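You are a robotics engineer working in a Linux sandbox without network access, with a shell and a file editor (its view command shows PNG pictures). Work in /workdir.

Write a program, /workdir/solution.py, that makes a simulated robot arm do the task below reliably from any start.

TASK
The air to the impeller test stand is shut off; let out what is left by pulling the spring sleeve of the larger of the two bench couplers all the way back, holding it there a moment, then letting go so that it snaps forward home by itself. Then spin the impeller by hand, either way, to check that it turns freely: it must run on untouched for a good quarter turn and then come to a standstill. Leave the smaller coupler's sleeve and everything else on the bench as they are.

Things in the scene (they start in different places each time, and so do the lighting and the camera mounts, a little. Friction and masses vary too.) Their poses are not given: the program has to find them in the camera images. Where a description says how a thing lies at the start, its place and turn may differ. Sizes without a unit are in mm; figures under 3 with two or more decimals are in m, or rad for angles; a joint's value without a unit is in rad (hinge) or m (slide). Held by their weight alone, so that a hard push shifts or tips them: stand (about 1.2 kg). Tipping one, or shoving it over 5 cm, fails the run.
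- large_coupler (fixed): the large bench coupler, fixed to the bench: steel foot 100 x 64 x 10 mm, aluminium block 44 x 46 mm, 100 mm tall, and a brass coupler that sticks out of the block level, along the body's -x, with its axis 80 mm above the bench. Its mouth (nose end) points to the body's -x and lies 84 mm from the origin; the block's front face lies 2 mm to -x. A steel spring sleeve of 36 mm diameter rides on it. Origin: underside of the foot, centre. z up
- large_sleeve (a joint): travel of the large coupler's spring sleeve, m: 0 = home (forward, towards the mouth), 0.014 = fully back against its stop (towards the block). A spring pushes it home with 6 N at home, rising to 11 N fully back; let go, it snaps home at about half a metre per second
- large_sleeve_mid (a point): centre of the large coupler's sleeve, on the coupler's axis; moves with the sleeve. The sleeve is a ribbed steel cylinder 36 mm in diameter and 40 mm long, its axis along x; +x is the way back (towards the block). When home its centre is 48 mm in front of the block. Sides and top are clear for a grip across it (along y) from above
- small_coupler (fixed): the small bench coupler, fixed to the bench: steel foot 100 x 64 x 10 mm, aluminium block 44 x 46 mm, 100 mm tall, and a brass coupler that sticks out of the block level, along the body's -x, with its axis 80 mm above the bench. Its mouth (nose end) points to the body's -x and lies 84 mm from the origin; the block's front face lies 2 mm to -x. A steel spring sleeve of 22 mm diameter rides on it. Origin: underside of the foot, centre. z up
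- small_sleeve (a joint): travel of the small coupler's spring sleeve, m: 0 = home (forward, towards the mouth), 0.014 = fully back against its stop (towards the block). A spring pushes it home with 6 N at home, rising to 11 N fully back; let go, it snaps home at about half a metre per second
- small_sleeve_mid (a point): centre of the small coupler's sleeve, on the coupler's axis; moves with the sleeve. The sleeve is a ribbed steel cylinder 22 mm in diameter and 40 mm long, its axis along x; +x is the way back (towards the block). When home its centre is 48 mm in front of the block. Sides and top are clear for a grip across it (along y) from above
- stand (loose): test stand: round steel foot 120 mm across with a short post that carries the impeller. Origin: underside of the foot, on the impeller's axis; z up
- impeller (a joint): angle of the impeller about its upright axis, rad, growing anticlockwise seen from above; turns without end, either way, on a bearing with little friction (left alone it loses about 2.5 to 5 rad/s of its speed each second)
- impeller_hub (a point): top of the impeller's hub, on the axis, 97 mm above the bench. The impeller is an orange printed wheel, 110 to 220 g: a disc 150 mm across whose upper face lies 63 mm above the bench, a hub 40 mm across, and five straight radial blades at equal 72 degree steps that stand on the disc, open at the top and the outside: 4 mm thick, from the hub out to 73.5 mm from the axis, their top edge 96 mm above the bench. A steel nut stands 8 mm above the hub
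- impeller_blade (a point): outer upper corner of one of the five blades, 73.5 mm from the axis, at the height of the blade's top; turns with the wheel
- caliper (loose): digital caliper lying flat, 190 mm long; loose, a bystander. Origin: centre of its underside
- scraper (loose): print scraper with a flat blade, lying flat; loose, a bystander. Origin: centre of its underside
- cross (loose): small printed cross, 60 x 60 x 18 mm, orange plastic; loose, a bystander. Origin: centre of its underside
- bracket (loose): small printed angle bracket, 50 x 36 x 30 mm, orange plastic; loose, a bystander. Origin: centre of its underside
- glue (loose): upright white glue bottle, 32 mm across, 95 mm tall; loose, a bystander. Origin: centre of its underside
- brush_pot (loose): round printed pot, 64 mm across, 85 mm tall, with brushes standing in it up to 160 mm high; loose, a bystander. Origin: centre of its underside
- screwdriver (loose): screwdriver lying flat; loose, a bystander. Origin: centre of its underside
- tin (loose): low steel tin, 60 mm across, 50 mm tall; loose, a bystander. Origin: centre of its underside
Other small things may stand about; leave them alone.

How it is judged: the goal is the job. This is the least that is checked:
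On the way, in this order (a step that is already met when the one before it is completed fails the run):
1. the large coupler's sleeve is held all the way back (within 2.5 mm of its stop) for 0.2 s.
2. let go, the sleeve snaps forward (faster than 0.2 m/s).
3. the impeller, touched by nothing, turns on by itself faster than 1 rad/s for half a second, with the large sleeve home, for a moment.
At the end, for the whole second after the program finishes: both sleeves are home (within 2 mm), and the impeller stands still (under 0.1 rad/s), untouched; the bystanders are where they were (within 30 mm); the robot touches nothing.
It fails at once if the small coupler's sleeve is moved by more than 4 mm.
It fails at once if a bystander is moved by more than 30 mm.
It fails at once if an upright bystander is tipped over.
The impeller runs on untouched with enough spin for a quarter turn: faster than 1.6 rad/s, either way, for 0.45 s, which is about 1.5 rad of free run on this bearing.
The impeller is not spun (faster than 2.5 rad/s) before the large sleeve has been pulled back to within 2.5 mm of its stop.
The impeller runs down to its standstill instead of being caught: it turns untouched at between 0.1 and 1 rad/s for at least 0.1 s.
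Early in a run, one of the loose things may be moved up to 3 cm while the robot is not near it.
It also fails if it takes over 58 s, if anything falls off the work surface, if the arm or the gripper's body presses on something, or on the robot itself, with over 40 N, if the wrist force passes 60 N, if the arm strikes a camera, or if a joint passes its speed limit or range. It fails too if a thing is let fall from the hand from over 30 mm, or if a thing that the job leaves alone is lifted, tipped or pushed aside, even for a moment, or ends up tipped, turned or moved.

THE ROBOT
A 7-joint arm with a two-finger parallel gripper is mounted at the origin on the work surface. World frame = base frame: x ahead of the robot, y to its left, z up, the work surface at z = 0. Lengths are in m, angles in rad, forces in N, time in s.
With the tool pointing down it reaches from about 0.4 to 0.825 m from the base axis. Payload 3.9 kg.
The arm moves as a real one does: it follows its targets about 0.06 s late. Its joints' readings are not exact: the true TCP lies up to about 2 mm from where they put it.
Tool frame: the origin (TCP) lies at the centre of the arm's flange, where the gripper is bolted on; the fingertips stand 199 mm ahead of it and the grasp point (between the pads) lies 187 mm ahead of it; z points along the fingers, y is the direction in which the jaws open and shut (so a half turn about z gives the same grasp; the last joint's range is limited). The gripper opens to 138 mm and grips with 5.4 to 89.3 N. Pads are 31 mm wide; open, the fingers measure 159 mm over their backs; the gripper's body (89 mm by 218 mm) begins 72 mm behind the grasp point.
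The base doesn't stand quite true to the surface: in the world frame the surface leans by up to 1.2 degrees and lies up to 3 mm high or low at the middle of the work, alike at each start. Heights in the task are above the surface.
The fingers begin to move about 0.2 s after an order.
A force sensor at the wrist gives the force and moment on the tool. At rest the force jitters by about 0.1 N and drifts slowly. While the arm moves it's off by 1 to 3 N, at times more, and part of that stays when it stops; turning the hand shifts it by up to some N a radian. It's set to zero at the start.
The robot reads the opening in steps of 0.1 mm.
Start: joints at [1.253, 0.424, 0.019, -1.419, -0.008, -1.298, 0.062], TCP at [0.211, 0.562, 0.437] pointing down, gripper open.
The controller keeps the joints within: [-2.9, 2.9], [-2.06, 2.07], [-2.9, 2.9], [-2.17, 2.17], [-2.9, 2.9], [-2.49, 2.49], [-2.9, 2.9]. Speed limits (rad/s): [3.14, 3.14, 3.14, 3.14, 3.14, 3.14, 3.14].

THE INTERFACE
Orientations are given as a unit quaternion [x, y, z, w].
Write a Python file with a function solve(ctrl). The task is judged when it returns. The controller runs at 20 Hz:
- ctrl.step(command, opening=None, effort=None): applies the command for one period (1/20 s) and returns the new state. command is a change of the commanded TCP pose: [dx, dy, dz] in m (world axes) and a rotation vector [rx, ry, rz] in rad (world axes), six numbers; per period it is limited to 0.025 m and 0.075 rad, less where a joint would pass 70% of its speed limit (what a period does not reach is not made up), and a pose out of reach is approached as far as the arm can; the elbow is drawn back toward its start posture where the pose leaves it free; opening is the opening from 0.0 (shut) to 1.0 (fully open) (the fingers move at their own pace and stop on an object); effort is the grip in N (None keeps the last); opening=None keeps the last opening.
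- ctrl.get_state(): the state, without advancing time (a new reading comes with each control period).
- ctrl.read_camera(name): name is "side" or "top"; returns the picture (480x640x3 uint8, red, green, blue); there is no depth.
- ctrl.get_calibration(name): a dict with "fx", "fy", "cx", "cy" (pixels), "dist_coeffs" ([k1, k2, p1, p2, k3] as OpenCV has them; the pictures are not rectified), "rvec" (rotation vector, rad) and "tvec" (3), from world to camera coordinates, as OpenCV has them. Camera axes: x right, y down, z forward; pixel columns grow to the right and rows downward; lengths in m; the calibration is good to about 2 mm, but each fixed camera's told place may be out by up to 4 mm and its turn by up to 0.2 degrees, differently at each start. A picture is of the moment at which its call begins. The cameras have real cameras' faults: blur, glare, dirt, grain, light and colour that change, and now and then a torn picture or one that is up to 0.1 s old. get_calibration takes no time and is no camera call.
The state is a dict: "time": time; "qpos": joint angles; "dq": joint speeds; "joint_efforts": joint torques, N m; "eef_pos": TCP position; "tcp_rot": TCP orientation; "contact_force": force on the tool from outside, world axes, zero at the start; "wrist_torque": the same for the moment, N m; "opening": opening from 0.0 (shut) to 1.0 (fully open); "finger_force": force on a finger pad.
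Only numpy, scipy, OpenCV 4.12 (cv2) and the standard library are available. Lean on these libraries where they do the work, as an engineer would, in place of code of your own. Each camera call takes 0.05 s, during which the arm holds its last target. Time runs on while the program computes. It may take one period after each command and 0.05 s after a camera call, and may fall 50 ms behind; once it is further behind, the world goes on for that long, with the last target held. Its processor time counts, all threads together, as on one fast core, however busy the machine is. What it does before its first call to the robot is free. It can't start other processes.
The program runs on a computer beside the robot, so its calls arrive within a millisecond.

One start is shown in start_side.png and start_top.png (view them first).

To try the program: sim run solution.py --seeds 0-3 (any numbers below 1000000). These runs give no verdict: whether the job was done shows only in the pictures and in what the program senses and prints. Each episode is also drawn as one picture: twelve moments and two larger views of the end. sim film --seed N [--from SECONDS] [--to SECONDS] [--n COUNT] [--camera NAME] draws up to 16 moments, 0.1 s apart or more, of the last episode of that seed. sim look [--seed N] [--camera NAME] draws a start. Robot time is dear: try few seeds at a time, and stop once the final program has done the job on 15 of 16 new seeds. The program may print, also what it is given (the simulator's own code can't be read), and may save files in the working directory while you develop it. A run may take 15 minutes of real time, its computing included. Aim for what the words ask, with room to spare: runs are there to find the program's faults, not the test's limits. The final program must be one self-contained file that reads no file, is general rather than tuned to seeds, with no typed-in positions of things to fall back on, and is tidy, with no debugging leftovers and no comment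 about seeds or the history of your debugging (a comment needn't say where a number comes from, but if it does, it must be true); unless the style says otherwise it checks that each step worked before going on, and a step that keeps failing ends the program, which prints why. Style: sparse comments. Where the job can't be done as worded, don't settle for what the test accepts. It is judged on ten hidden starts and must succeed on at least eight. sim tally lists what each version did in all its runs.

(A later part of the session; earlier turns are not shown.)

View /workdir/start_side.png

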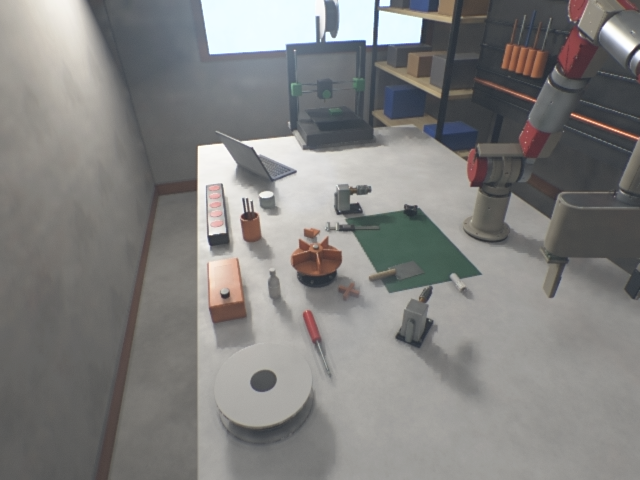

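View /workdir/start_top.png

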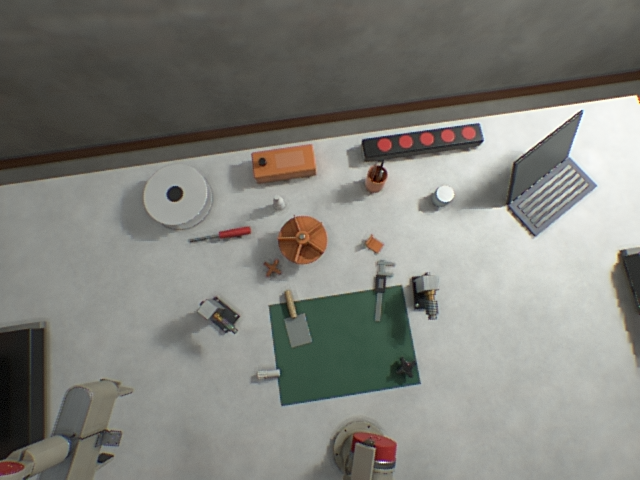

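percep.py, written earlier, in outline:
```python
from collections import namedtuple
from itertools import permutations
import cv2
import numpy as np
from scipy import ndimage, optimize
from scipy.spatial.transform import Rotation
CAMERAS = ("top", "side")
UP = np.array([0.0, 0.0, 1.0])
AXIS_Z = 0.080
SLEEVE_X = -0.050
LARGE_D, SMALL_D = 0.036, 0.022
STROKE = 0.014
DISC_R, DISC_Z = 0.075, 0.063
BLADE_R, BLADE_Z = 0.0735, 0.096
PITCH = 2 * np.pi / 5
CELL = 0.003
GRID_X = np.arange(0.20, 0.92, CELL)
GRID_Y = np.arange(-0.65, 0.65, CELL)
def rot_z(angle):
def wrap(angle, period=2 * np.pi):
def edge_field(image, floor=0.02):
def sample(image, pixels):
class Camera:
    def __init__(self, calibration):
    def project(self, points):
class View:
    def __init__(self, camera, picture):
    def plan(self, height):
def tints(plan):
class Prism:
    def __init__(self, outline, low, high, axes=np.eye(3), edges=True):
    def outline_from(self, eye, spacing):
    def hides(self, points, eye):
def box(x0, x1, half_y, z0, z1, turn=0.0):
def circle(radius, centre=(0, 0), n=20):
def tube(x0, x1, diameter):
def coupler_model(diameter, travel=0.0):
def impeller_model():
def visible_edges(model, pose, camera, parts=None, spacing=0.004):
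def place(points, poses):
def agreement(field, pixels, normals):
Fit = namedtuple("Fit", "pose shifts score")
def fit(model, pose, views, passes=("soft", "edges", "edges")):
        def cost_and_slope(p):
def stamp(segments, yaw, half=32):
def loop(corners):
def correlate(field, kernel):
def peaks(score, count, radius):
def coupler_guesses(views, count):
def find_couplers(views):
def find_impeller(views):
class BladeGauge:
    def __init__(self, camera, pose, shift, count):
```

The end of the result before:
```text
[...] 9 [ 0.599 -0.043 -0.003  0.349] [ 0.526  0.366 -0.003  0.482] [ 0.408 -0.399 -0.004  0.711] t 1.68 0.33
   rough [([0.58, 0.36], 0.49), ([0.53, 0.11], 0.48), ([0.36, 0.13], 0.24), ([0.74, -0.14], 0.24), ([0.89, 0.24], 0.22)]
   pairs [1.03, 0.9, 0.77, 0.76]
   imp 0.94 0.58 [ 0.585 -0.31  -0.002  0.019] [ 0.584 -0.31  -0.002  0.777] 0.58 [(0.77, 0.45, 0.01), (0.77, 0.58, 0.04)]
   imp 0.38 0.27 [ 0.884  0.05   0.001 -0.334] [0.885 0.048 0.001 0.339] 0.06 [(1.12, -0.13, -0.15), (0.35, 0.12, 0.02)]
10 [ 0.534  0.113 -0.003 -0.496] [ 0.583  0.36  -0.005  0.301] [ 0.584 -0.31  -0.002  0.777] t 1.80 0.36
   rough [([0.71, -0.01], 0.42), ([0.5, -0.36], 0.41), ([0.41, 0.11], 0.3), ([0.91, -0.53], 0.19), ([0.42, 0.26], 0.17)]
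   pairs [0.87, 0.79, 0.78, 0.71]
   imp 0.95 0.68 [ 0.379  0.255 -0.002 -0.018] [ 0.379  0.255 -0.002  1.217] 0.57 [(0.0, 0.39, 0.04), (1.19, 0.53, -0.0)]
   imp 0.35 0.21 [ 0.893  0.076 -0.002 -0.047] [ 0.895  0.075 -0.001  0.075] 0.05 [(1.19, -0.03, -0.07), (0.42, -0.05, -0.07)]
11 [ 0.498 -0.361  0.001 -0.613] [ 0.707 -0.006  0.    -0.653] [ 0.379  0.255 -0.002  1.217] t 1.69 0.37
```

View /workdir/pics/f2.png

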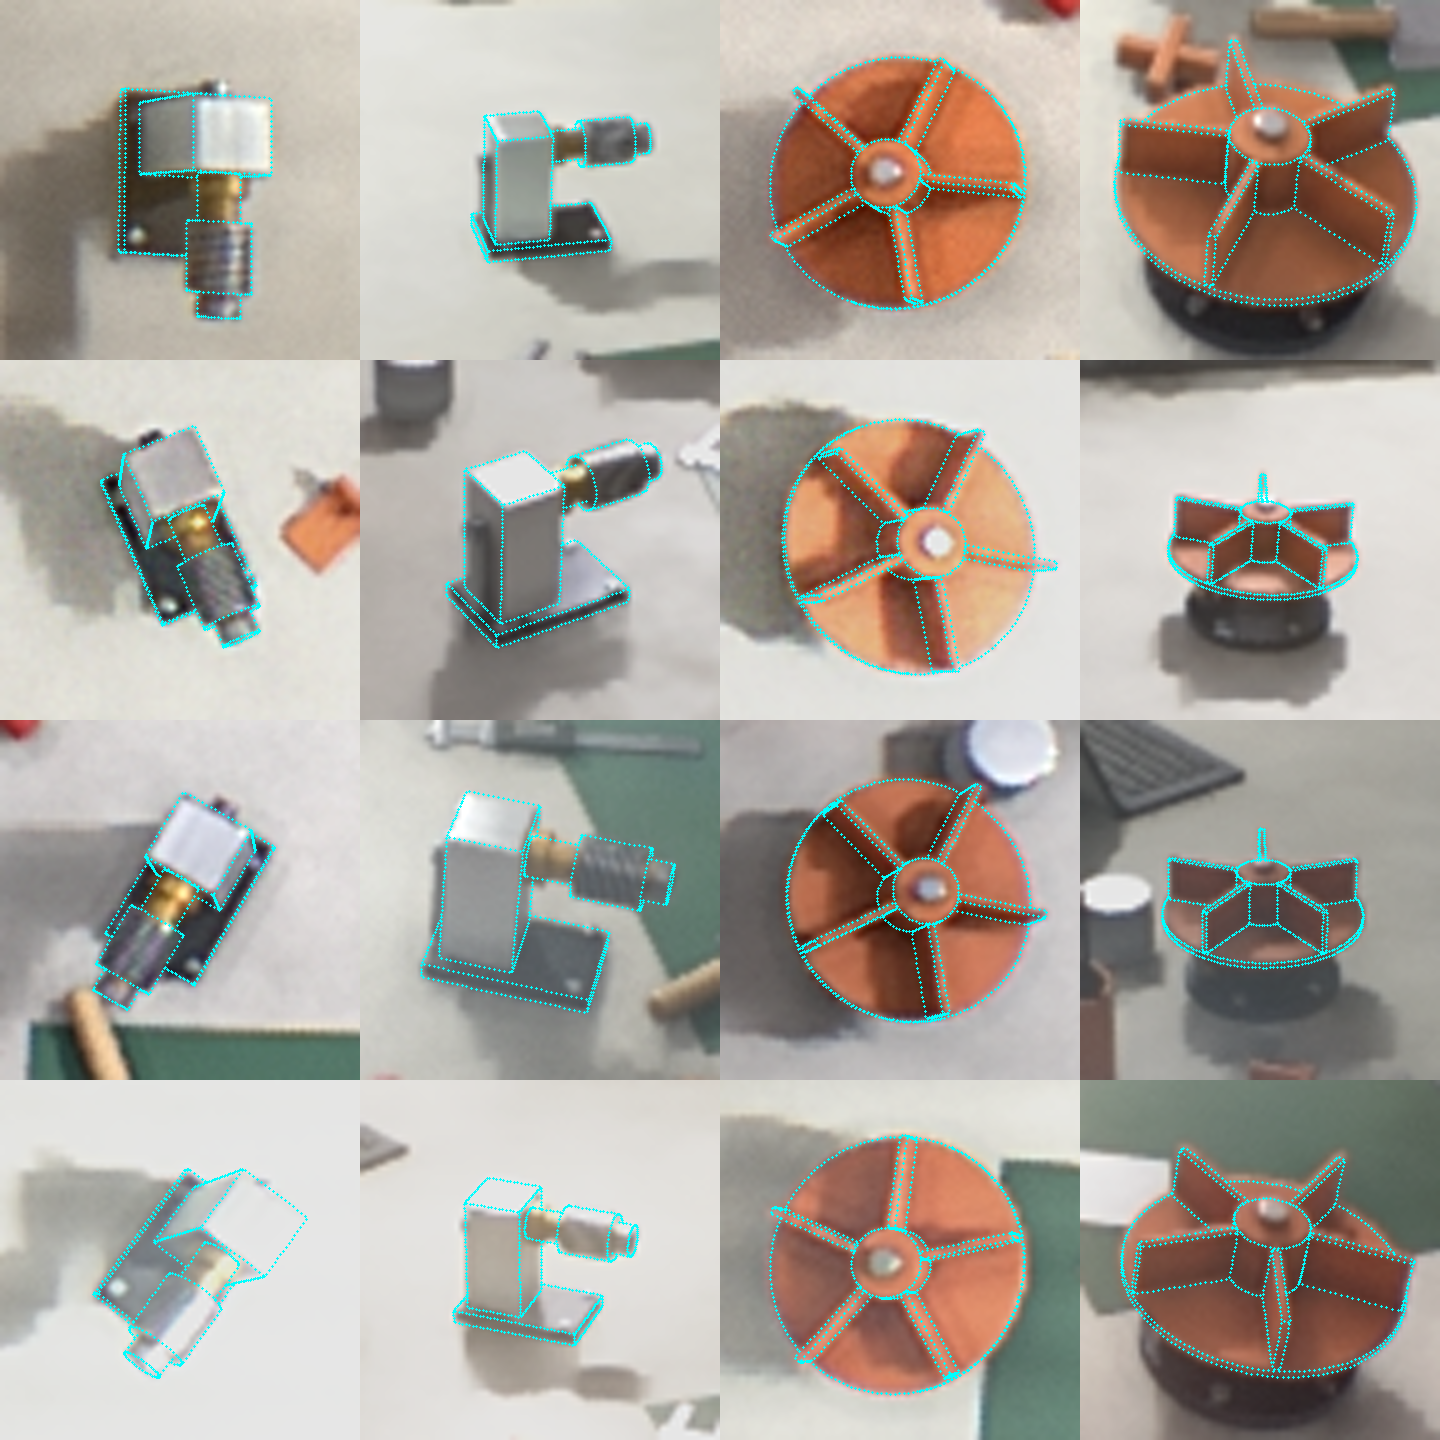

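```bash
cd /workdir; sed -i '/print(/d' percep.py; cat > exp_tail.py <<'E'

import pickle
DT=0.05
TIP, GRASP, JAW = 0.199, 0.187, 0.138
def down(yaw): return Rotation.from_rotvec(yaw*UP)*Rotation.from_rotvec([np.pi,0,0])
class Arm:
    def __init__(s,ctrl):
        s.ctrl=ctrl; s.state=ctrl.get_state(); s.pos=np.array(s.state['eef_pos']); s.rot=Rotation.from_quat(s.state['tcp_rot']); s.log=[]; s.tag=''
    def step(s,d=(0,0,0),r=(0,0,0),gap=None,grip=None):
        s.state=s.ctrl.step(np.r_[d,r],None if gap is None else gap/JAW,grip)
        s.pos=s.pos+d; s.rot=Rotation.from_rotvec(r)*s.rot
        s.log.append(dict(s.state,cmd=s.pos.copy(),tag=s.tag))
    def wait(s,t,**k):
        for _ in range(round(t/DT)): s.step(**k)
    def move(s,p,rot=None,v=0.3,**k):
        p0=s.pos.copy(); rv=np.zeros(3) if rot is None else (rot*s.rot.inv()).as_rotvec()
        n=int(max(np.linalg.norm(p-p0)/v,np.linalg.norm(rv)/0.8,0.3)/DT)
        a=np.array([np.hypot(*p0[:2]),np.arctan2(p0[1],p0[0]),p0[2]]); b=np.array([np.hypot(*p[:2]),np.arctan2(p[1],p[0]),p[2]])
        last=0
        for u in (1-np.cos(np.arange(1,n+1)*np.pi/n))/2:
            q=a+(b-a)*u
            s.step(np.array([q[0]*np.cos(q[1]),q[0]*np.sin(q[1]),q[2]])-s.pos,rv*(u-last),**k); last=u
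def look(ctrl,cams):
    return [View(c,np.median([ctrl.read_camera(n) for _ in range(3)],0)) for n,c in zip(CAMERAS,cams)]
def solve(ctrl):
    A=Arm(ctrl); cams=[Camera(ctrl.get_calibration(n)) for n in CAMERAS]
    V=look(ctrl,cams); L,S=find_couplers(V); I=find_impeller(V)
    print(L,I,ctrl.get_state()['time'])
    R=rot_z(L.pose[3]); ax,lat=R[:,0],R[:,1]
    g=L.pose[:3]+R@[SLEEVE_X-0.001,0,AXIS_Z+0.002+GRASP]
    A.tag='over'; A.move(np.r_[g[:2],0.43],down(L.pose[3]),gap=0.07,grip=10); A.wait(.3)
    A.tag='down'; A.move(g,v=0.12); A.wait(.4)
    f0=np.array(A.state['contact_force'])
    A.tag='close'
    for i in range(35):
        f=(A.state['contact_force']-f0)@lat
        A.step(lat*np.clip(f*0.00004,-.0005,.0005),gap=0.0,grip=10)
    A.tag='grip'; A.wait(.5,grip=45)
    A.tag='pull'
    for i in range(50):
        if (A.state['contact_force']-f0)@ax<-20: break
        A.step(ax*0.0005)
    A.tag='hold'; A.wait(.6)
    A.tag='open'; A.wait(.8,gap=0.07)
    A.tag='up'; A.move(np.r_[A.pos[:2],0.43],v=0.15)
    # flick
    best=None
    c=I.pose[:3]
    for k in range(5):
        for sg in(1,-1):
            a=I.pose[3]+k*PITCH+sg*0.26
            e=np.array([np.cos(a),np.sin(a),0]); u=sg*np.cross(UP,e)
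            sc=-e@c/np.linalg.norm(c)
            if best is None or sc>best[0]: best=(sc,e,u,sg)
    _,e,u,sg=best
    p=c+e*0.057-u*0.042+UP*(0.080+TIP)
    az=np.arctan2(c[1],c[0]); yaw=az+wrap(np.arctan2(e[1],e[0])-az,np.pi)
    A.tag='over2'; A.move(np.r_[p[:2],0.43],down(yaw),gap=0,grip=30)
    A.tag='down2'; A.move(p,v=0.12); A.wait(.3)
    A.tag='flick'
    for a,b in[(4,0),(9,0),(14,0),(18,0),(18,6),(16,14),(12,18),(8,18),(4,16),(2,12),(0,8),(0,4)]:
        A.step((u*a+UP*b)/1000)
    fr=[]
    for i in range(60):
        n=CAMERAS[i%2]; t=ctrl.get_state()['time']; fr.append((t,n,ctrl.read_camera(n)))
    pickle.dump(dict(log=A.log,fr=fr,L=tuple(L),I=tuple(I),e=e,u=u,sg=sg,cal={n:ctrl.get_calibration(n) for n in CAMERAS}),open('/workdir/exp.pkl','wb'))
E
cat percep.py exp_tail.py > exp.py; sim run exp.py --seeds 0
cat > pl.py <<'E'
import pickle
from percep import *
np.set_printoptions(suppress=True,linewidth=200,precision=1)
d=pickle.load(open('exp.pkl','rb')); L=d['L'][0]; R=rot_z(L[3])
g=L[:3]+R@[SLEEVE_X,0,AXIS_Z+.187]
for i,s in enumerate(d['log']):
    if s['tag'] in('over','down','up','over2','down2') and i%6: continue
    if s['tag'] in('flick','down2'): R=np.c_[d['u'],d['e'],UP]; g=d['I'][0][:3]+UP*.199
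    print('%.2f %-6s'%(s['time'],s['tag']),(s['cmd']-g)@R*1e3,(s['eef_pos']-g)@R*1e3,'F',s['contact_force']@R,'gap %.1f ff %.1f'%(s['opening']*138,s['finger_force']),'dq %.2f'%abs(s['dq']).max())
G={n:BladeGauge(Camera(d['cal'][n]),d['I'][0],sh,36) for n,sh in zip(CAMERAS,d['I'][1])}
for t,n,im in d['fr']:
    sc=G[n].scores(View(Camera(d['cal'][n]),im).edges); print('%.2f %s %.2f %.2f'%(t,n,G[n].angles[sc.argmax()],sc.max()))
E
python3 pl.py
```

```text
seed 0: ran (21.08 s, 2.03 s of it while the program computed)
  peaks (forces smoothed over 0.04 s; joint_speed as a share of its limit): {'wrist_N': 29.43, 'joint_speed': 0.33}
  printed:
    Fit(pose=array([ 5.35108329e-01, -8.23719798e-02,  5.80954296e-04, -7.11402913e-01]), shifts=array([[ 0.10773404, -0.61995464],
           [ 0.69920403, -0.0182476 ]]), score=np.float64(0.5104371401929603)) Fit(pose=array([ 4.26289490e-01, -3.34158799e-01,  7.76609454e-04,  8.45131056e-01]), shifts=array([[ 0.17517532, -0.4784034 ],
           [ 0.67102711,  0.11119353]]), score=np.float64(0.6051692266074011)) 2.2333
seed 0 drawn, picture: /workdir/pics/film_13_0.png
1 run
2.28 over   [-617.4  275.9  169.1] [-618.3  275.7  169.2] F [ 0.  -0.1 -0.1] gap 138.0 ff 0.0 dq 0.00
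2.58 over   [-578.2  283.5  168.7] [-590.4  283.4  172.2] F [-0.5  0.   0.3] gap 108.5 ff 0.0 dq 0.25
2.88 over   [-485.9  290.9  167.9] [-502.5  292.6  170.6] F [ 0.3 -0.3  0.2] gap 70.2 ff 0.0 dq 0.42
3.18 over   [-358.3  276.6  166.8] [-378.3  283.4  169.6] F [ 0.5  0.2 -0.6] gap 70.0 ff 0.0 dq 0.55
3.48 over   [-224.9  227.3  165.5] [-242.5  239.7  168.5] F [ 0.3  1.7 -0.7] gap 70.0 ff 0.0 dq 0.61
3.78 over   [-115.1  150.6  164.3] [-122.9  163.1  167.4] F [1.8 0.1 1. ] gap 70.0 ff 0.0 dq 0.56
4.08 over   [-44.   71.2 163.2] [-45.7  81.  166.4] F [ 3.1 -1.3  0.2] gap 70.0 ff 0.0 dq 0.46
4.38 over   [ -9.1  15.7 162.6] [ -5.9  19.1 165.8] F [ 0.7 -1.5 -0.2] gap 70.0 ff 0.0 dq 0.29
4.68 over   [ -1.   -0.  162.4] [  3.4  -2.3 164.1] F [ 1.8 -1.6  0.1] gap 70.0 ff 0.0 dq 0.15
4.98 down   [ -1.   -0.  161.8] [  1.4   0.8 163.1] F [ 1.5 -0.6  0.1] gap 70.0 ff 0.0 dq 0.13
5.28 down   [ -1.   -0.  135.4] [  0.9  -0.2 145.9] F [ 2.2 -0.9  0.9] gap 70.0 ff 0.0 dq 0.32
5.58 down   [-1.  -0.  82.2] [ 1.4 -0.3 95.6] F [ 1.2 -0.9  0.6] gap 70.0 ff 0.0 dq 0.45
5.88 down   [-1. -0. 29.] [ 1.5  0.  40.2] F [ 2.1 -1.2  0.4] gap 70.0 ff 0.0 dq 0.37
6.18 down   [-1.  -0.   2.6] [1.5 0.4 6.5] F [ 1.5 -0.9 -0.2] gap 70.0 ff 0.0 dq 0.11
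6.48 down   [-1. -0.  2.] [1.5 0.8 2.1] F [ 1.5 -0.8  0.1] gap 70.0 ff 0.0 dq 0.06
6.68 close  [-1. -0.  2.] [1.6 0.8 0.7] F [ 1.7 -0.5  0.1] gap 70.0 ff 0.0 dq 0.05
6.73 close  [-1.  0.  2.] [1.6 0.8 0.4] F [ 1.5 -0.7  0.1] gap 70.0 ff 0.0 dq 0.05
6.78 close  [-1.  0.  2.] [1.6 0.8 0.1] F [ 1.4 -0.7 -0.3] gap 70.0 ff 0.0 dq 0.06
6.83 close  [-1.  0.  2.] [1.5 0.8 0.2] F [ 1.3 -0.7 -0.1] gap 70.0 ff 0.0 dq 0.05
6.88 close  [-1.  0.  2.] [1.6 0.8 0.6] F [ 1.5 -0.6  0.2] gap 64.1 ff 0.0 dq 0.05
6.93 close  [-1.  0.  2.] [1.6 0.8 1. ] F [ 1.4 -0.6  0.2] gap 53.1 ff 0.0 dq 0.05
6.98 close  [-1.  0.  2.] [1.6 0.7 1.3] F [ 1.4 -0.7  0.1] gap 40.5 ff 0.1 dq 0.05
7.03 close  [-1.  0.  2.] [ 1.8 -0.7  1.6] F [ 2.7 -3.4 -2.9] gap 36.0 ff 10.7 dq 0.13
7.08 close  [-1.  -0.1  2. ] [ 1.7 -0.6  1.5] F [ 3.  -2.9 -2.2] gap 36.0 ff 10.0 dq 0.07
7.13 close  [-1.  -0.2  2. ] [ 1.7 -0.8  1.6] F [ 2.7 -3.  -3.6] gap 36.0 ff 10.0 dq 0.04
7.18 close  [-1.  -0.3  2. ] [ 1.6 -0.8  1.6] F [ 3.  -3.3 -4.3] gap 36.0 ff 10.0 dq 0.05
7.23 close  [-1.  -0.4  2. ] [ 1.6 -0.9  1.6] F [ 3.2 -3.3 -5.3] gap 36.0 ff 10.0 dq 0.05
7.28 close  [-1.  -0.5  2. ] [ 1.6 -0.9  1.6] F [ 3.4 -3.5 -6. ] gap 36.0 ff 10.0 dq 0.04
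7.33 close  [-1.  -0.6  2. ] [ 1.6 -1.   1.6] F [ 3.5 -3.7 -6.9] gap 36.0 ff 10.0 dq 0.04
7.38 close  [-1.  -0.7  2. ] [ 1.5 -1.   1.6] F [ 3.7 -3.9 -7.6] gap 36.0 ff 10.0 dq 0.04
7.43 close  [-1.  -0.8  2. ] [ 1.5 -1.   1.7] F [ 3.7 -3.9 -8.2] gap 36.0 ff 10.0 dq 0.04
7.48 close  [-1. -1.  2.] [ 1.5 -1.1  1.7] F [ 3.7 -4.  -8.6] gap 36.0 ff 10.0 dq 0.04
7.53 close  [-1.  -1.1  2. ] [ 1.5 -1.1  1.7] F [ 3.9 -4.1 -9.7] gap 36.0 ff 10.0 dq 0.04
7.58 close  [-1.  -1.2  2. ] [ 1.5 -1.2  1.7] F [  4.   -4.2 -10.3] gap 36.0 ff 10.0 dq 0.04
7.63 close  [-1.  -1.4  2. ] [ 1.4 -1.2  1.7] F [  4.1  -4.4 -10.9] gap 36.0 ff 10.0 dq 0.04
7.68 close  [-1.  -1.5  2. ] [ 1.4 -1.3  1.8] F [  4.   -4.4 -11.3] gap 36.0 ff 10.0 dq 0.04
7.73 close  [-1.  -1.7  2. ] [ 1.4 -1.3  1.8] F [  4.   -4.2 -12.1] gap 36.0 ff 10.0 dq 0.04
7.78 close  [-1.  -1.8  2. ] [ 1.4 -1.4  1.8] F [  4.   -4.2 -12.6] gap 36.0 ff 10.0 dq 0.04
7.83 close  [-1. -2.  2.] [ 1.4 -1.4  1.8] F [  4.   -4.3 -12.9] gap 36.0 ff 10.0 dq 0.03
7.88 close  [-1.  -2.1  2. ] [ 1.4 -1.5  1.8] F [  4.1  -4.4 -13.6] gap 36.0 ff 10.0 dq 0.03
7.93 close  [-1.  -2.2  2. ] [ 1.3 -1.6  1.9] F [  4.2  -4.3 -14.2] gap 36.0 ff 10.0 dq 0.03
7.98 close  [-1.  -2.4  2. ] [ 1.3 -1.7  1.9] F [  4.2  -4.5 -14.4] gap 36.0 ff 10.0 dq 0.03
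8.03 close  [-1.  -2.5  2. ] [ 1.3 -1.7  1.9] F [  4.5  -4.3 -15.4] gap 36.0 ff 10.0 dq 0.03
8.08 close  [-1.  -2.7  2. ] [ 1.3 -1.8  1.9] F [  4.9  -4.1 -15.9] gap 36.0 ff 10.0 dq 0.03
8.13 close  [-1.  -2.8  2. ] [ 1.4 -1.9  1.9] F [  5.1  -3.8 -16.8] gap 36.0 ff 10.0 dq 0.03
8.18 close  [-1.  -2.9  2. ] [ 1.3 -1.9  1.9] F [  5.3  -3.4 -17.4] gap 36.0 ff 10.0 dq 0.03
8.23 close  [-1.  -3.1  2. ] [ 1.3 -1.9  1.9] F [  5.2  -3.  -17.9] gap 36.0 ff 10.0 dq 0.03
8.28 close  [-1.  -3.2  2. ] [ 1.3 -1.9  2. ] F [  5.2  -2.9 -18.5] gap 36.0 ff 10.0 dq 0.03
8.33 close  [-1.  -3.2  2. ] [ 1.3 -1.9  2. ] F [  5.2  -2.8 -18.3] gap 36.0 ff 10.0 dq 0.03
8.38 close  [-1.  -3.3  2. ] [ 1.2 -1.9  2.2] F [  4.4  -2.5 -17.1] gap 36.0 ff 10.0 dq 0.03
8.43 grip   [-1.  -3.3  2. ] [ 1.2 -2.   2.2] F [  4.9  -2.  -17.6] gap 35.8 ff 44.9 dq 0.03
8.48 grip   [-1.  -3.3  2. ] [ 1.2 -2.   2.2] F [  5.1  -1.7 -19.4] gap 35.8 ff 44.9 dq 0.03
8.53 grip   [-1.  -3.3  2. ] [ 1.2 -2.   2.2] F [  5.   -1.4 -19.7] gap 35.8 ff 44.9 dq 0.03
8.58 grip   [-1.  -3.3  2. ] [ 1.2 -2.   2.2] F [  5.   -1.1 -20. ] gap 35.8 ff 44.9 dq 0.03
8.63 grip   [-1.  -3.3  2. ] [ 1.2 -2.   2.2] F [  5.1  -1.  -20.5] gap 35.8 ff 44.9 dq 0.03
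8.68 grip   [-1.  -3.3  2. ] [ 1.2 -2.   2.2] F [  5.   -0.7 -20.8] gap 35.8 ff 44.9 dq 0.02
8.73 grip   [-1.  -3.3  2. ] [ 1.2 -2.   2.2] F [  5.   -0.4 -21. ] gap 35.8 ff 44.9 dq 0.03
8.78 grip   [-1.  -3.3  2. ] [ 1.2 -2.   2.2] F [  5.   -0.1 -21.5] gap 35.8 ff 44.9 dq 0.02
8.83 grip   [-1.  -3.3  2. ] [ 1.2 -2.   2.2] F [  4.9   0.1 -21.8] gap 35.8 ff 44.9 dq 0.02
8.88 grip   [-1.  -3.3  2. ] [ 1.2 -2.   2.2] F [  4.9   0.3 -22.1] gap 35.8 ff 44.9 dq 0.03
8.93 pull   [-0.5 -3.3  2. ] [ 1.3 -2.   2.2] F [  4.5   0.4 -22.2] gap 35.8 ff 44.9 dq 0.03
8.98 pull   [ 0.  -3.3  2. ] [ 1.4 -2.   2.2] F [  3.4   0.8 -20.2] gap 35.8 ff 44.9 dq 0.03
9.03 pull   [ 0.5 -3.3  2. ] [ 1.5 -2.1  2.2] F [  2.4   1.2 -18.3] gap 35.8 ff 44.9 dq 0.03
9.08 pull   [ 1.  -3.3  2. ] [ 1.5 -2.1  2.2] F [  1.7   1.4 -17.6] gap 35.8 ff 44.9 dq 0.02
9.13 pull   [ 1.5 -3.3  2. ] [ 1.5 -1.9  2.2] F [  2.2   1.3 -17.3] gap 35.8 ff 44.9 dq 0.03
9.18 pull   [ 2.  -3.3  2. ] [ 1.6 -1.9  2.2] F [  2.2   1.3 -16.9] gap 35.8 ff 45.0 dq 0.02
9.23 pull   [ 2.5 -3.3  2. ] [ 1.6 -1.8  2.2] F [  2.1   1.6 -16.7] gap 35.8 ff 45.0 dq 0.02
9.28 pull   [ 3.  -3.3  2. ] [ 1.6 -1.7  2.2] F [  2.3   1.7 -16.2] gap 35.8 ff 45.0 dq 0.02
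9.33 pull   [ 3.5 -3.3  2. ] [ 1.7 -1.7  2.2] F [  2.2   1.5 -17.6] gap 35.8 ff 45.0 dq 0.03
9.38 pull   [ 4.  -3.3  2. ] [ 1.9 -1.6  2.2] F [  1.5   1.2 -19.2] gap 35.8 ff 45.0 dq 0.03
9.43 pull   [ 4.5 -3.3  2. ] [ 2.1 -1.5  2.2] F [  0.7   0.9 -21.3] gap 35.8 ff 45.0 dq 0.04
9.48 pull   [ 5.  -3.3  2. ] [ 2.4 -1.6  2.2] F [ -1.5   2.2 -22.9] gap 35.8 ff 45.0 dq 0.04
9.53 pull   [ 5.5 -3.3  2. ] [ 2.7 -1.7  2.3] F [ -2.    2.9 -25.9] gap 35.8 ff 45.0 dq 0.05
9.58 pull   [ 6.  -3.3  2. ] [ 3.  -1.7  2.3] F [ -2.7   3.5 -28.4] gap 35.8 ff 45.0 dq 0.04
9.63 pull   [ 6.5 -3.3  2. ] [ 3.3 -1.7  2.3] F [ -3.1   4.  -28.9] gap 35.8 ff 45.0 dq 0.04
9.68 pull   [ 7.  -3.3  2. ] [ 3.5 -1.7  2.3] F [ -3.6   4.4 -28.5] gap 35.8 ff 45.0 dq 0.03
9.73 pull   [ 7.5 -3.3  2. ] [ 3.8 -1.6  2.3] F [ -4.1   4.6 -28.4] gap 35.8 ff 45.0 dq 0.03
9.78 pull   [ 8.  -3.3  2. ] [ 4.1 -1.6  2.3] F [ -4.7   4.3 -27.8] gap 35.8 ff 45.0 dq 0.03
9.83 pull   [ 8.5 -3.3  2. ] [ 4.5 -1.6  2.3] F [ -4.6   4.4 -27.5] gap 35.8 ff 45.0 dq 0.03
9.88 pull   [ 9.  -3.3  2. ] [ 5.  -1.6  2.3] F [ -4.8   4.2 -27.4] gap 35.8 ff 45.0 dq 0.03
9.93 pull   [ 9.5 -3.3  2. ] [ 5.4 -1.6  2.3] F [ -5.2   4.3 -27.2] gap 35.8 ff 45.0 dq 0.03
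9.98 pull   [10.  -3.3  2. ] [ 5.9 -1.6  2.3] F [ -5.4   4.2 -27. ] gap 35.8 ff 45.0 dq 0.03
10.03 pull   [10.5 -3.3  2. ] [ 6.3 -1.6  2.3] F [ -5.5   4.4 -27. ] gap 35.8 ff 45.0 dq 0.03
10.08 pull   [11.  -3.3  2. ] [ 6.8 -1.6  2.3] F [ -5.6   4.4 -26.7] gap 35.8 ff 45.0 dq 0.03
10.13 pull   [11.5 -3.3  2. ] [ 7.2 -1.5  2.3] F [ -5.6   4.4 -26.7] gap 35.8 ff 45.0 dq 0.03
10.18 pull   [12.  -3.3  2. ] [ 7.7 -1.5  2.3] F [ -5.9   4.4 -26.3] gap 35.8 ff 45.0 dq 0.03
10.23 pull   [12.5 -3.3  2. ] [ 8.1 -1.5  2.3] F [ -6.2   4.2 -26.1] gap 35.8 ff 45.0 dq 0.03
10.28 pull   [13.  -3.3  2. ] [ 8.6 -1.5  2.3] F [ -6.    4.1 -26. ] gap 35.8 ff 45.0 dq 0.03
10.33 pull   [13.5 -3.3  2. ] [ 9.  -1.5  2.3] F [ -6.1   4.2 -25.9] gap 35.8 ff 45.0 dq 0.03
10.38 pull   [14.  -3.3  2. ] [ 9.5 -1.5  2.3] F [ -6.4   4.1 -25.6] gap 35.8 ff 45.0 dq 0.03
10.43 pull   [14.5 -3.3  2. ] [ 9.9 -1.5  2.3] F [ -6.5   4.2 -25.4] gap 35.8 ff 45.0 dq 0.03
10.48 pull   [15.  -3.3  2. ] [10.4 -1.5  2.3] F [ -6.6   4.2 -25.2] gap 35.8 ff 45.0 dq 0.03
10.53 pull   [15.5 -3.3  2. ] [10.8 -1.5  2.3] F [ -6.8   4.1 -25. ] gap 35.8 ff 45.0 dq 0.03
10.58 pull   [16.  -3.3  2. ] [11.3 -1.5  2.3] F [ -7.    4.  -24.8] gap 35.8 ff 45.0 dq 0.03
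10.63 pull   [16.5 -3.3  2. ] [11.7 -1.5  2.3] F [ -6.9   3.9 -24.6] gap 35.8 ff 45.0 dq 0.02
10.68 pull   [17.  -3.3  2. ] [12.2 -1.5  2.3] F [ -7.2   4.1 -24.3] gap 35.8 ff 44.9 dq 0.02
10.73 pull   [17.5 -3.3  2. ] [12.6 -1.4  2.3] F [ -7.3   3.9 -24.4] gap 35.8 ff 44.9 dq 0.03
10.78 pull   [18.  -3.3  2. ] [13.1 -1.4  2.3] F [ -7.7   3.6 -24.1] gap 35.8 ff 44.9 dq 0.02
10.83 pull   [18.5 -3.3  2. ] [13.5 -1.4  2.3] F [ -7.8   3.7 -24. ] gap 35.8 ff 44.9 dq 0.02
10.88 pull   [19.  -3.3  2. ] [14.  -1.4  2.3] F [ -8.    3.8 -23.6] gap 35.8 ff 44.9 dq 0.03
10.93 pull   [19.5 -3.3  2. ] [14.4 -1.4  2.3] F [ -7.9   3.8 -23.8] gap 35.8 ff 44.9 dq 0.02
10.98 pull   [20.  -3.3  2. ] [14.9 -1.4  2.3] F [ -8.1   3.9 -23.5] gap 35.8 ff 44.9 dq 0.02
11.03 pull   [20.5 -3.3  2. ] [15.3 -1.4  2.3] F [ -8.2   3.7 -23.3] gap 35.8 ff 44.9 dq 0.02
11.08 pull   [21.  -3.3  2. ] [15.8 -1.4  2.3] F [ -8.4   3.6 -23.4] gap 35.8 ff 44.9 dq 0.02
11.13 pull   [21.5 -3.3  2. ] [16.2 -1.4  2.3] F [ -8.6   3.5 -23.1] gap 35.8 ff 44.9 dq 0.02
11.18 pull   [22.  -3.3  2. ] [16.7 -1.4  2.3] F [ -9.    3.6 -23.1] gap 35.8 ff 44.9 dq 0.02
11.23 pull   [22.5 -3.3  2. ] [17.1 -1.4  2.3] F [ -9.2   3.7 -22.7] gap 35.8 ff 44.9 dq 0.02
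11.28 pull   [23.  -3.3  2. ] [17.5 -1.4  2.3] F [ -9.2   3.4 -22.6] gap 35.8 ff 44.9 dq 0.02
11.33 pull   [23.5 -3.3  2. ] [18.  -1.4  2.3] F [ -9.4   3.3 -22.5] gap 35.8 ff 44.9 dq 0.02
11.38 pull   [24.  -3.3  2. ] [18.4 -1.3  2.3] F [ -9.5   3.3 -22.2] gap 35.8 ff 44.9 dq 0.02
11.43 hold   [24.  -3.3  2. ] [18.9 -1.3  2.3] F [ -9.3   3.5 -22.2] gap 35.8 ff 44.9 dq 0.02
11.48 hold   [24.  -3.3  2. ] [18.9 -1.3  2.3] F [ -9.6   3.5 -22.3] gap 35.8 ff 44.9 dq 0.01
11.53 hold   [24.  -3.3  2. ] [18.9 -1.3  2.3] F [-10.    3.3 -21.2] gap 35.8 ff 45.0 dq 0.01
11.58 hold   [24.  -3.3  2. ] [19.  -1.3  2.3] F [-10.1   3.2 -20.8] gap 35.8 ff 45.0 dq 0.01
11.63 hold   [24.  -3.3  2. ] [19.  -1.3  2.3] F [-10.3   3.  -20.4] gap 35.8 ff 45.0 dq 0.01
11.68 hold   [24.  -3.3  2. ] [19.  -1.3  2.3] F [-10.2   3.2 -20.1] gap 35.8 ff 45.0 dq 0.01
11.73 hold   [24.  -3.3  2. ] [19.  -1.3  2.3] F [-10.3   3.2 -20. ] gap 35.8 ff 45.0 dq 0.01
11.78 hold   [24.  -3.3  2. ] [19.  -1.2  2.3] F [-10.4   3.2 -19.5] gap 35.8 ff 45.0 dq 0.01
11.83 hold   [24.  -3.3  2. ] [19.1 -1.2  2.3] F [-10.6   3.  -19.2] gap 35.8 ff 45.0 dq 0.01
11.88 hold   [24.  -3.3  2. ] [19.1 -1.2  2.3] F [-10.8   3.  -18.9] gap 35.8 ff 45.0 dq 0.01
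11.93 hold   [24.  -3.3  2. ] [19.1 -1.2  2.3] F [-10.8   3.  -18.5] gap 35.8 ff 45.0 dq 0.01
11.98 hold   [24.  -3.3  2. ] [19.1 -1.2  2.2] F [-10.9   3.  -18.1] gap 35.8 ff 45.0 dq 0.01
12.03 open   [24.  -3.3  2. ] [19.1 -1.2  2.2] F [-11.    2.8 -17.8] gap 35.8 ff 45.0 dq 0.01
12.08 open   [24.  -3.3  2. ] [19.2 -1.2  2.2] F [-11.2   2.8 -17.4] gap 35.8 ff 45.0 dq 0.01
12.13 open   [24.  -3.3  2. ] [19.2 -1.1  2.2] F [-11.4   2.7 -17.2] gap 35.8 ff 45.0 dq 0.01
12.18 open   [24.  -3.3  2. ] [19.2 -1.1  2.2] F [-11.5   2.7 -16.8] gap 35.8 ff 45.0 dq 0.01
12.23 open   [24.  -3.3  2. ] [23.1 -1.3  5.2] F [ 1.7 -1.2  0.8] gap 41.7 ff 0.0 dq 0.25
12.28 open   [24.  -3.3  2. ] [29.1 -2.2  7.7] F [6.6 2.3 1.9] gap 52.6 ff 0.0 dq 0.16
12.33 open   [24.  -3.3  2. ] [30.7 -5.6  6.7] F [ 1.6 -1.  -0.9] gap 63.4 ff 0.0 dq 0.15
12.38 open   [24.  -3.3  2. ] [30.4 -8.2  7.5] F [-0.9 -2.4 -0.3] gap 67.7 ff 0.0 dq 0.22
12.43 open   [24.  -3.3  2. ] [31.2 -6.6  7.3] F [ 2.2 -2.   0.8] gap 69.2 ff 0.0 dq 0.36
12.48 open   [24.  -3.3  2. ] [30.5 -3.7  7.1] F [1.4 0.3 1.1] gap 69.8 ff 0.0 dq 0.17
12.53 open   [24.  -3.3  2. ] [28.8 -2.   7.5] F [0.6 0.2 1.5] gap 69.9 ff 0.0 dq 0.09
12.58 open   [24.  -3.3  2. ] [27.2 -0.6  6.8] F [ 1.1 -0.2 -0.9] gap 70.0 ff 0.0 dq 0.07
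12.63 open   [24.  -3.3  2. ] [26.9 -0.3  6.8] F [ 0.8 -0.1  0. ] gap 70.0 ff 0.0 dq 0.04
12.68 open   [24.  -3.3  2. ] [27.7 -0.8  6.5] F [ 1.4 -0.4  0.4] gap 70.0 ff 0.0 dq 0.08
12.73 open   [24.  -3.3  2. ] [28.3 -1.5  5.8] F [ 1.6 -0.6  0. ] gap 70.0 ff 0.0 dq 0.08
12.78 open   [24.  -3.3  2. ] [28.8 -2.3  5. ] F [ 2.  -0.1 -0.1] gap 70.0 ff 0.0 dq 0.05
13.08 up     [24.  -3.3 32.2] [24.2 -6.7 17.5] F [ 1.7 -0.8 -1.2] gap 70.0 ff 0.0 dq 0.40
13.38 up     [ 24.   -3.3 100.1] [25.9 -5.2 82.8] F [ 1.8 -0.6 -0.4] gap 70.0 ff 0.0 dq 0.56
13.68 up     [ 24.   -3.3 154.5] [ 25.6  -3.7 143.5] F [ 1.9 -0.3  0.9] gap 70.0 ff 0.0 dq 0.31
13.98 over2  [ 34.6 -25.6 162.4] [ 26.9  -5.2 160.8] F [-4.5  6.3  0.2] gap 70.0 ff 0.0 dq 0.44
14.28 over2  [  72.5 -154.8  162.4] [  71.8 -123.7  165.2] F [ 2.6 -0.2  0.1] gap 13.6 ff 0.0 dq 0.85
14.58 down2  [-42.   57.  229.6] [-38.   52.9 233.3] F [ 1.5 -1.9 -0.2] gap 0.4 ff 0.0 dq 0.06
14.88 down2  [-42.  57. 203.] [-47.6  55.4 213.6] F [ 1.4 -2.  -0.4] gap 0.4 ff 0.0 dq 0.30
15.18 down2  [-42.   57.  150.4] [-42.5  54.3 163.1] F [-0.1 -1.1  0.1] gap 0.4 ff 0.0 dq 0.45
15.48 down2  [-42.   57.  100.4] [-41.7  53.9 110.3] F [ 0.9 -1.4  0.2] gap 0.4 ff 0.0 dq 0.35
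15.78 down2  [-42.  57.  80.] [-42.2  54.2  82.3] F [ 0.3 -1.6 -0.7] gap 0.4 ff 0.0 dq 0.05
16.08 down2  [-42.  57.  80.] [-43.1  54.5  80.8] F [ 0.5 -1.7 -0. ] gap 0.4 ff 0.0 dq 0.02
16.13 flick  [-38.  57.  80.] [-43.1  54.6  80.7] F [ 0.2 -1.5  0.3] gap 0.4 ff 0.0 dq 0.04
16.18 flick  [-29.  57.  80.] [-42.4  55.   80.1] F [ 0.3 -2.5  0.7] gap 0.4 ff 0.0 dq 0.26
16.23 flick  [-15.  57.  80.] [-38.3  55.5  78.8] F [-7.4 -0.5 -0.3] gap 0.4 ff 0.0 dq 0.50
16.28 flick  [ 3. 57. 80.] [-23.5  54.7  77.3] F [ 0.9 -3.3 -0.7] gap 0.4 ff 0.0 dq 0.69
16.33 flick  [21. 57. 86.] [-6.2 54.7 77. ] F [ 0.3 -1.8 -2.9] gap 0.4 ff 0.0 dq 0.75
16.38 flick  [ 37.  57. 100.] [11.8 54.6 81.4] F [ 1.3 -4.1 -3.6] gap 0.4 ff 0.0 dq 0.73
16.43 flick  [ 49.  57. 118.] [31.2 56.9 92.2] F [ 2.6 -1.2 -4. ] gap 0.4 ff 0.0 dq 0.91
16.48 flick  [ 57.  57. 136.] [ 50.   59.  109.1] F [ 3.7 -0.2 -2.6] gap 0.4 ff 0.0 dq 0.79
16.53 flick  [ 61.  57. 152.] [ 63.1  59.  128.5] F [13.7 -0.   2.9] gap 0.4 ff 0.0 dq 0.72
16.58 flick  [ 63.  57. 164.] [ 66.4  57.6 145.2] F [ 3.7 -1.2  2.1] gap 0.4 ff 0.0 dq 0.51
16.63 flick  [ 63.  57. 172.] [ 65.6  56.5 157.7] F [ 2.7 -1.8  3.4] gap 0.4 ff 0.0 dq 0.50
16.68 flick  [ 63.  57. 176.] [ 63.1  56.3 165.7] F [ 2.  -0.6  2.8] gap 0.4 ff 0.0 dq 0.30
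16.68 top 0.42 0.10
16.73 side 0.70 0.17
16.78 top 0.03 0.13
16.83 side 1.05 0.17
16.88 top 0.07 0.23
16.93 side 0.63 0.15
16.98 top 0.10 0.11
17.03 side 0.66 0.18
17.08 top 0.07 0.17
17.13 side 0.98 0.19
17.18 top 0.10 0.21
17.23 side 1.19 0.19
17.28 top 0.10 0.24
17.33 side 0.63 0.17
17.38 top 0.14 0.19
17.43 side 0.63 0.16
17.48 top 0.10 0.12
17.53 side 0.45 0.14
17.58 top 0.10 0.12
17.63 side 1.05 0.17
17.68 top 0.10 0.13
17.73 side 0.63 0.18
17.78 top 0.10 0.11
17.83 side 0.63 0.21
17.88 top 0.10 0.11
17.93 side 0.63 0.20
17.98 top 0.10 0.12
18.03 side 0.63 0.21
18.08 top 0.10 0.11
18.13 side 0.63 0.21
18.18 top 0.10 0.11
18.23 side 0.63 0.21
18.28 top 0.10 0.12
18.33 side 0.63 0.21
18.38 top 0.10 0.12
18.43 side 0.63 0.21
18.48 top 0.10 0.11
18.53 side 0.63 0.21
18.58 top 0.10 0.11
18.63 side 0.63 0.20
18.68 top 0.10 0.11
18.73 side 0.63 0.21
18.78 top 0.10 0.11
18.83 side 0.63 0.21
18.88 top 0.10 0.12
18.93 side 0.63 0.21
18.98 top 0.10 0.12
19.03 side 0.63 0.21
19.08 top 0.10 0.11
19.13 side 0.63 0.20
19.18 top 0.10 0.12
19.23 side 0.63 0.21
19.28 top 0.10 0.12
19.33 side 0.63 0.20
19.38 top 0.10 0.12
19.43 side 0.63 0.21
19.48 top 0.10 0.11
19.53 side 0.63 0.21
19.58 top 0.10 0.11
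19.63 side 0.63 0.20
```

View /workdir/pics/film_13_0.png

```bash
cd /workdir; sim film --seed 0 --from 15.9 --to 17.4 --n 16; sim film --seed 0 --from 11.0 --to 13 --n 6 --camera side;  python3 -c "
import pickle,cv2,numpy as np
d=pickle.load(open('exp.pkl','rb'));fr=d['fr']
a=[cv2.resize(f[2][140:240,310:410],None,fx=3,fy=3,interpolation=cv2.INTER_CUBIC) for f in fr[1:21:2]]
cv2.imwrite('pics/z.png',np.vstack([np.hstack(a[:5]),np.hstack(a[5:]),np.hstack([fr[0][2],fr[1][2],np.zeros((480,220,3),np.uint8)])])[...,::-1])"
```

View /workdir/pics/z.png

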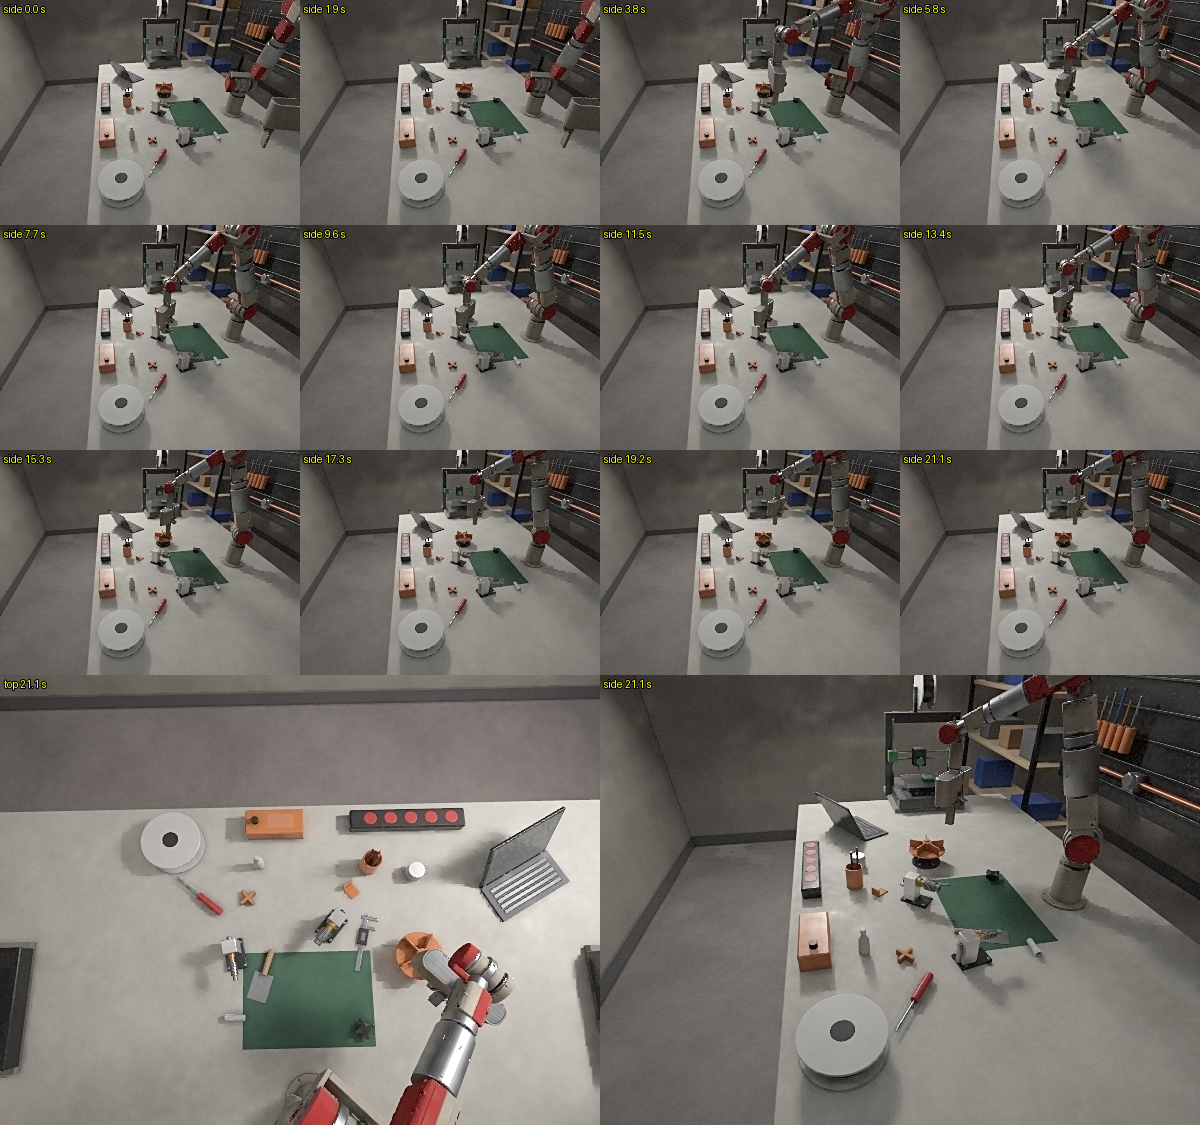

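```text
picture: /workdir/pics/part_0_0.png
picture: /workdir/pics/part_1_0.png
```

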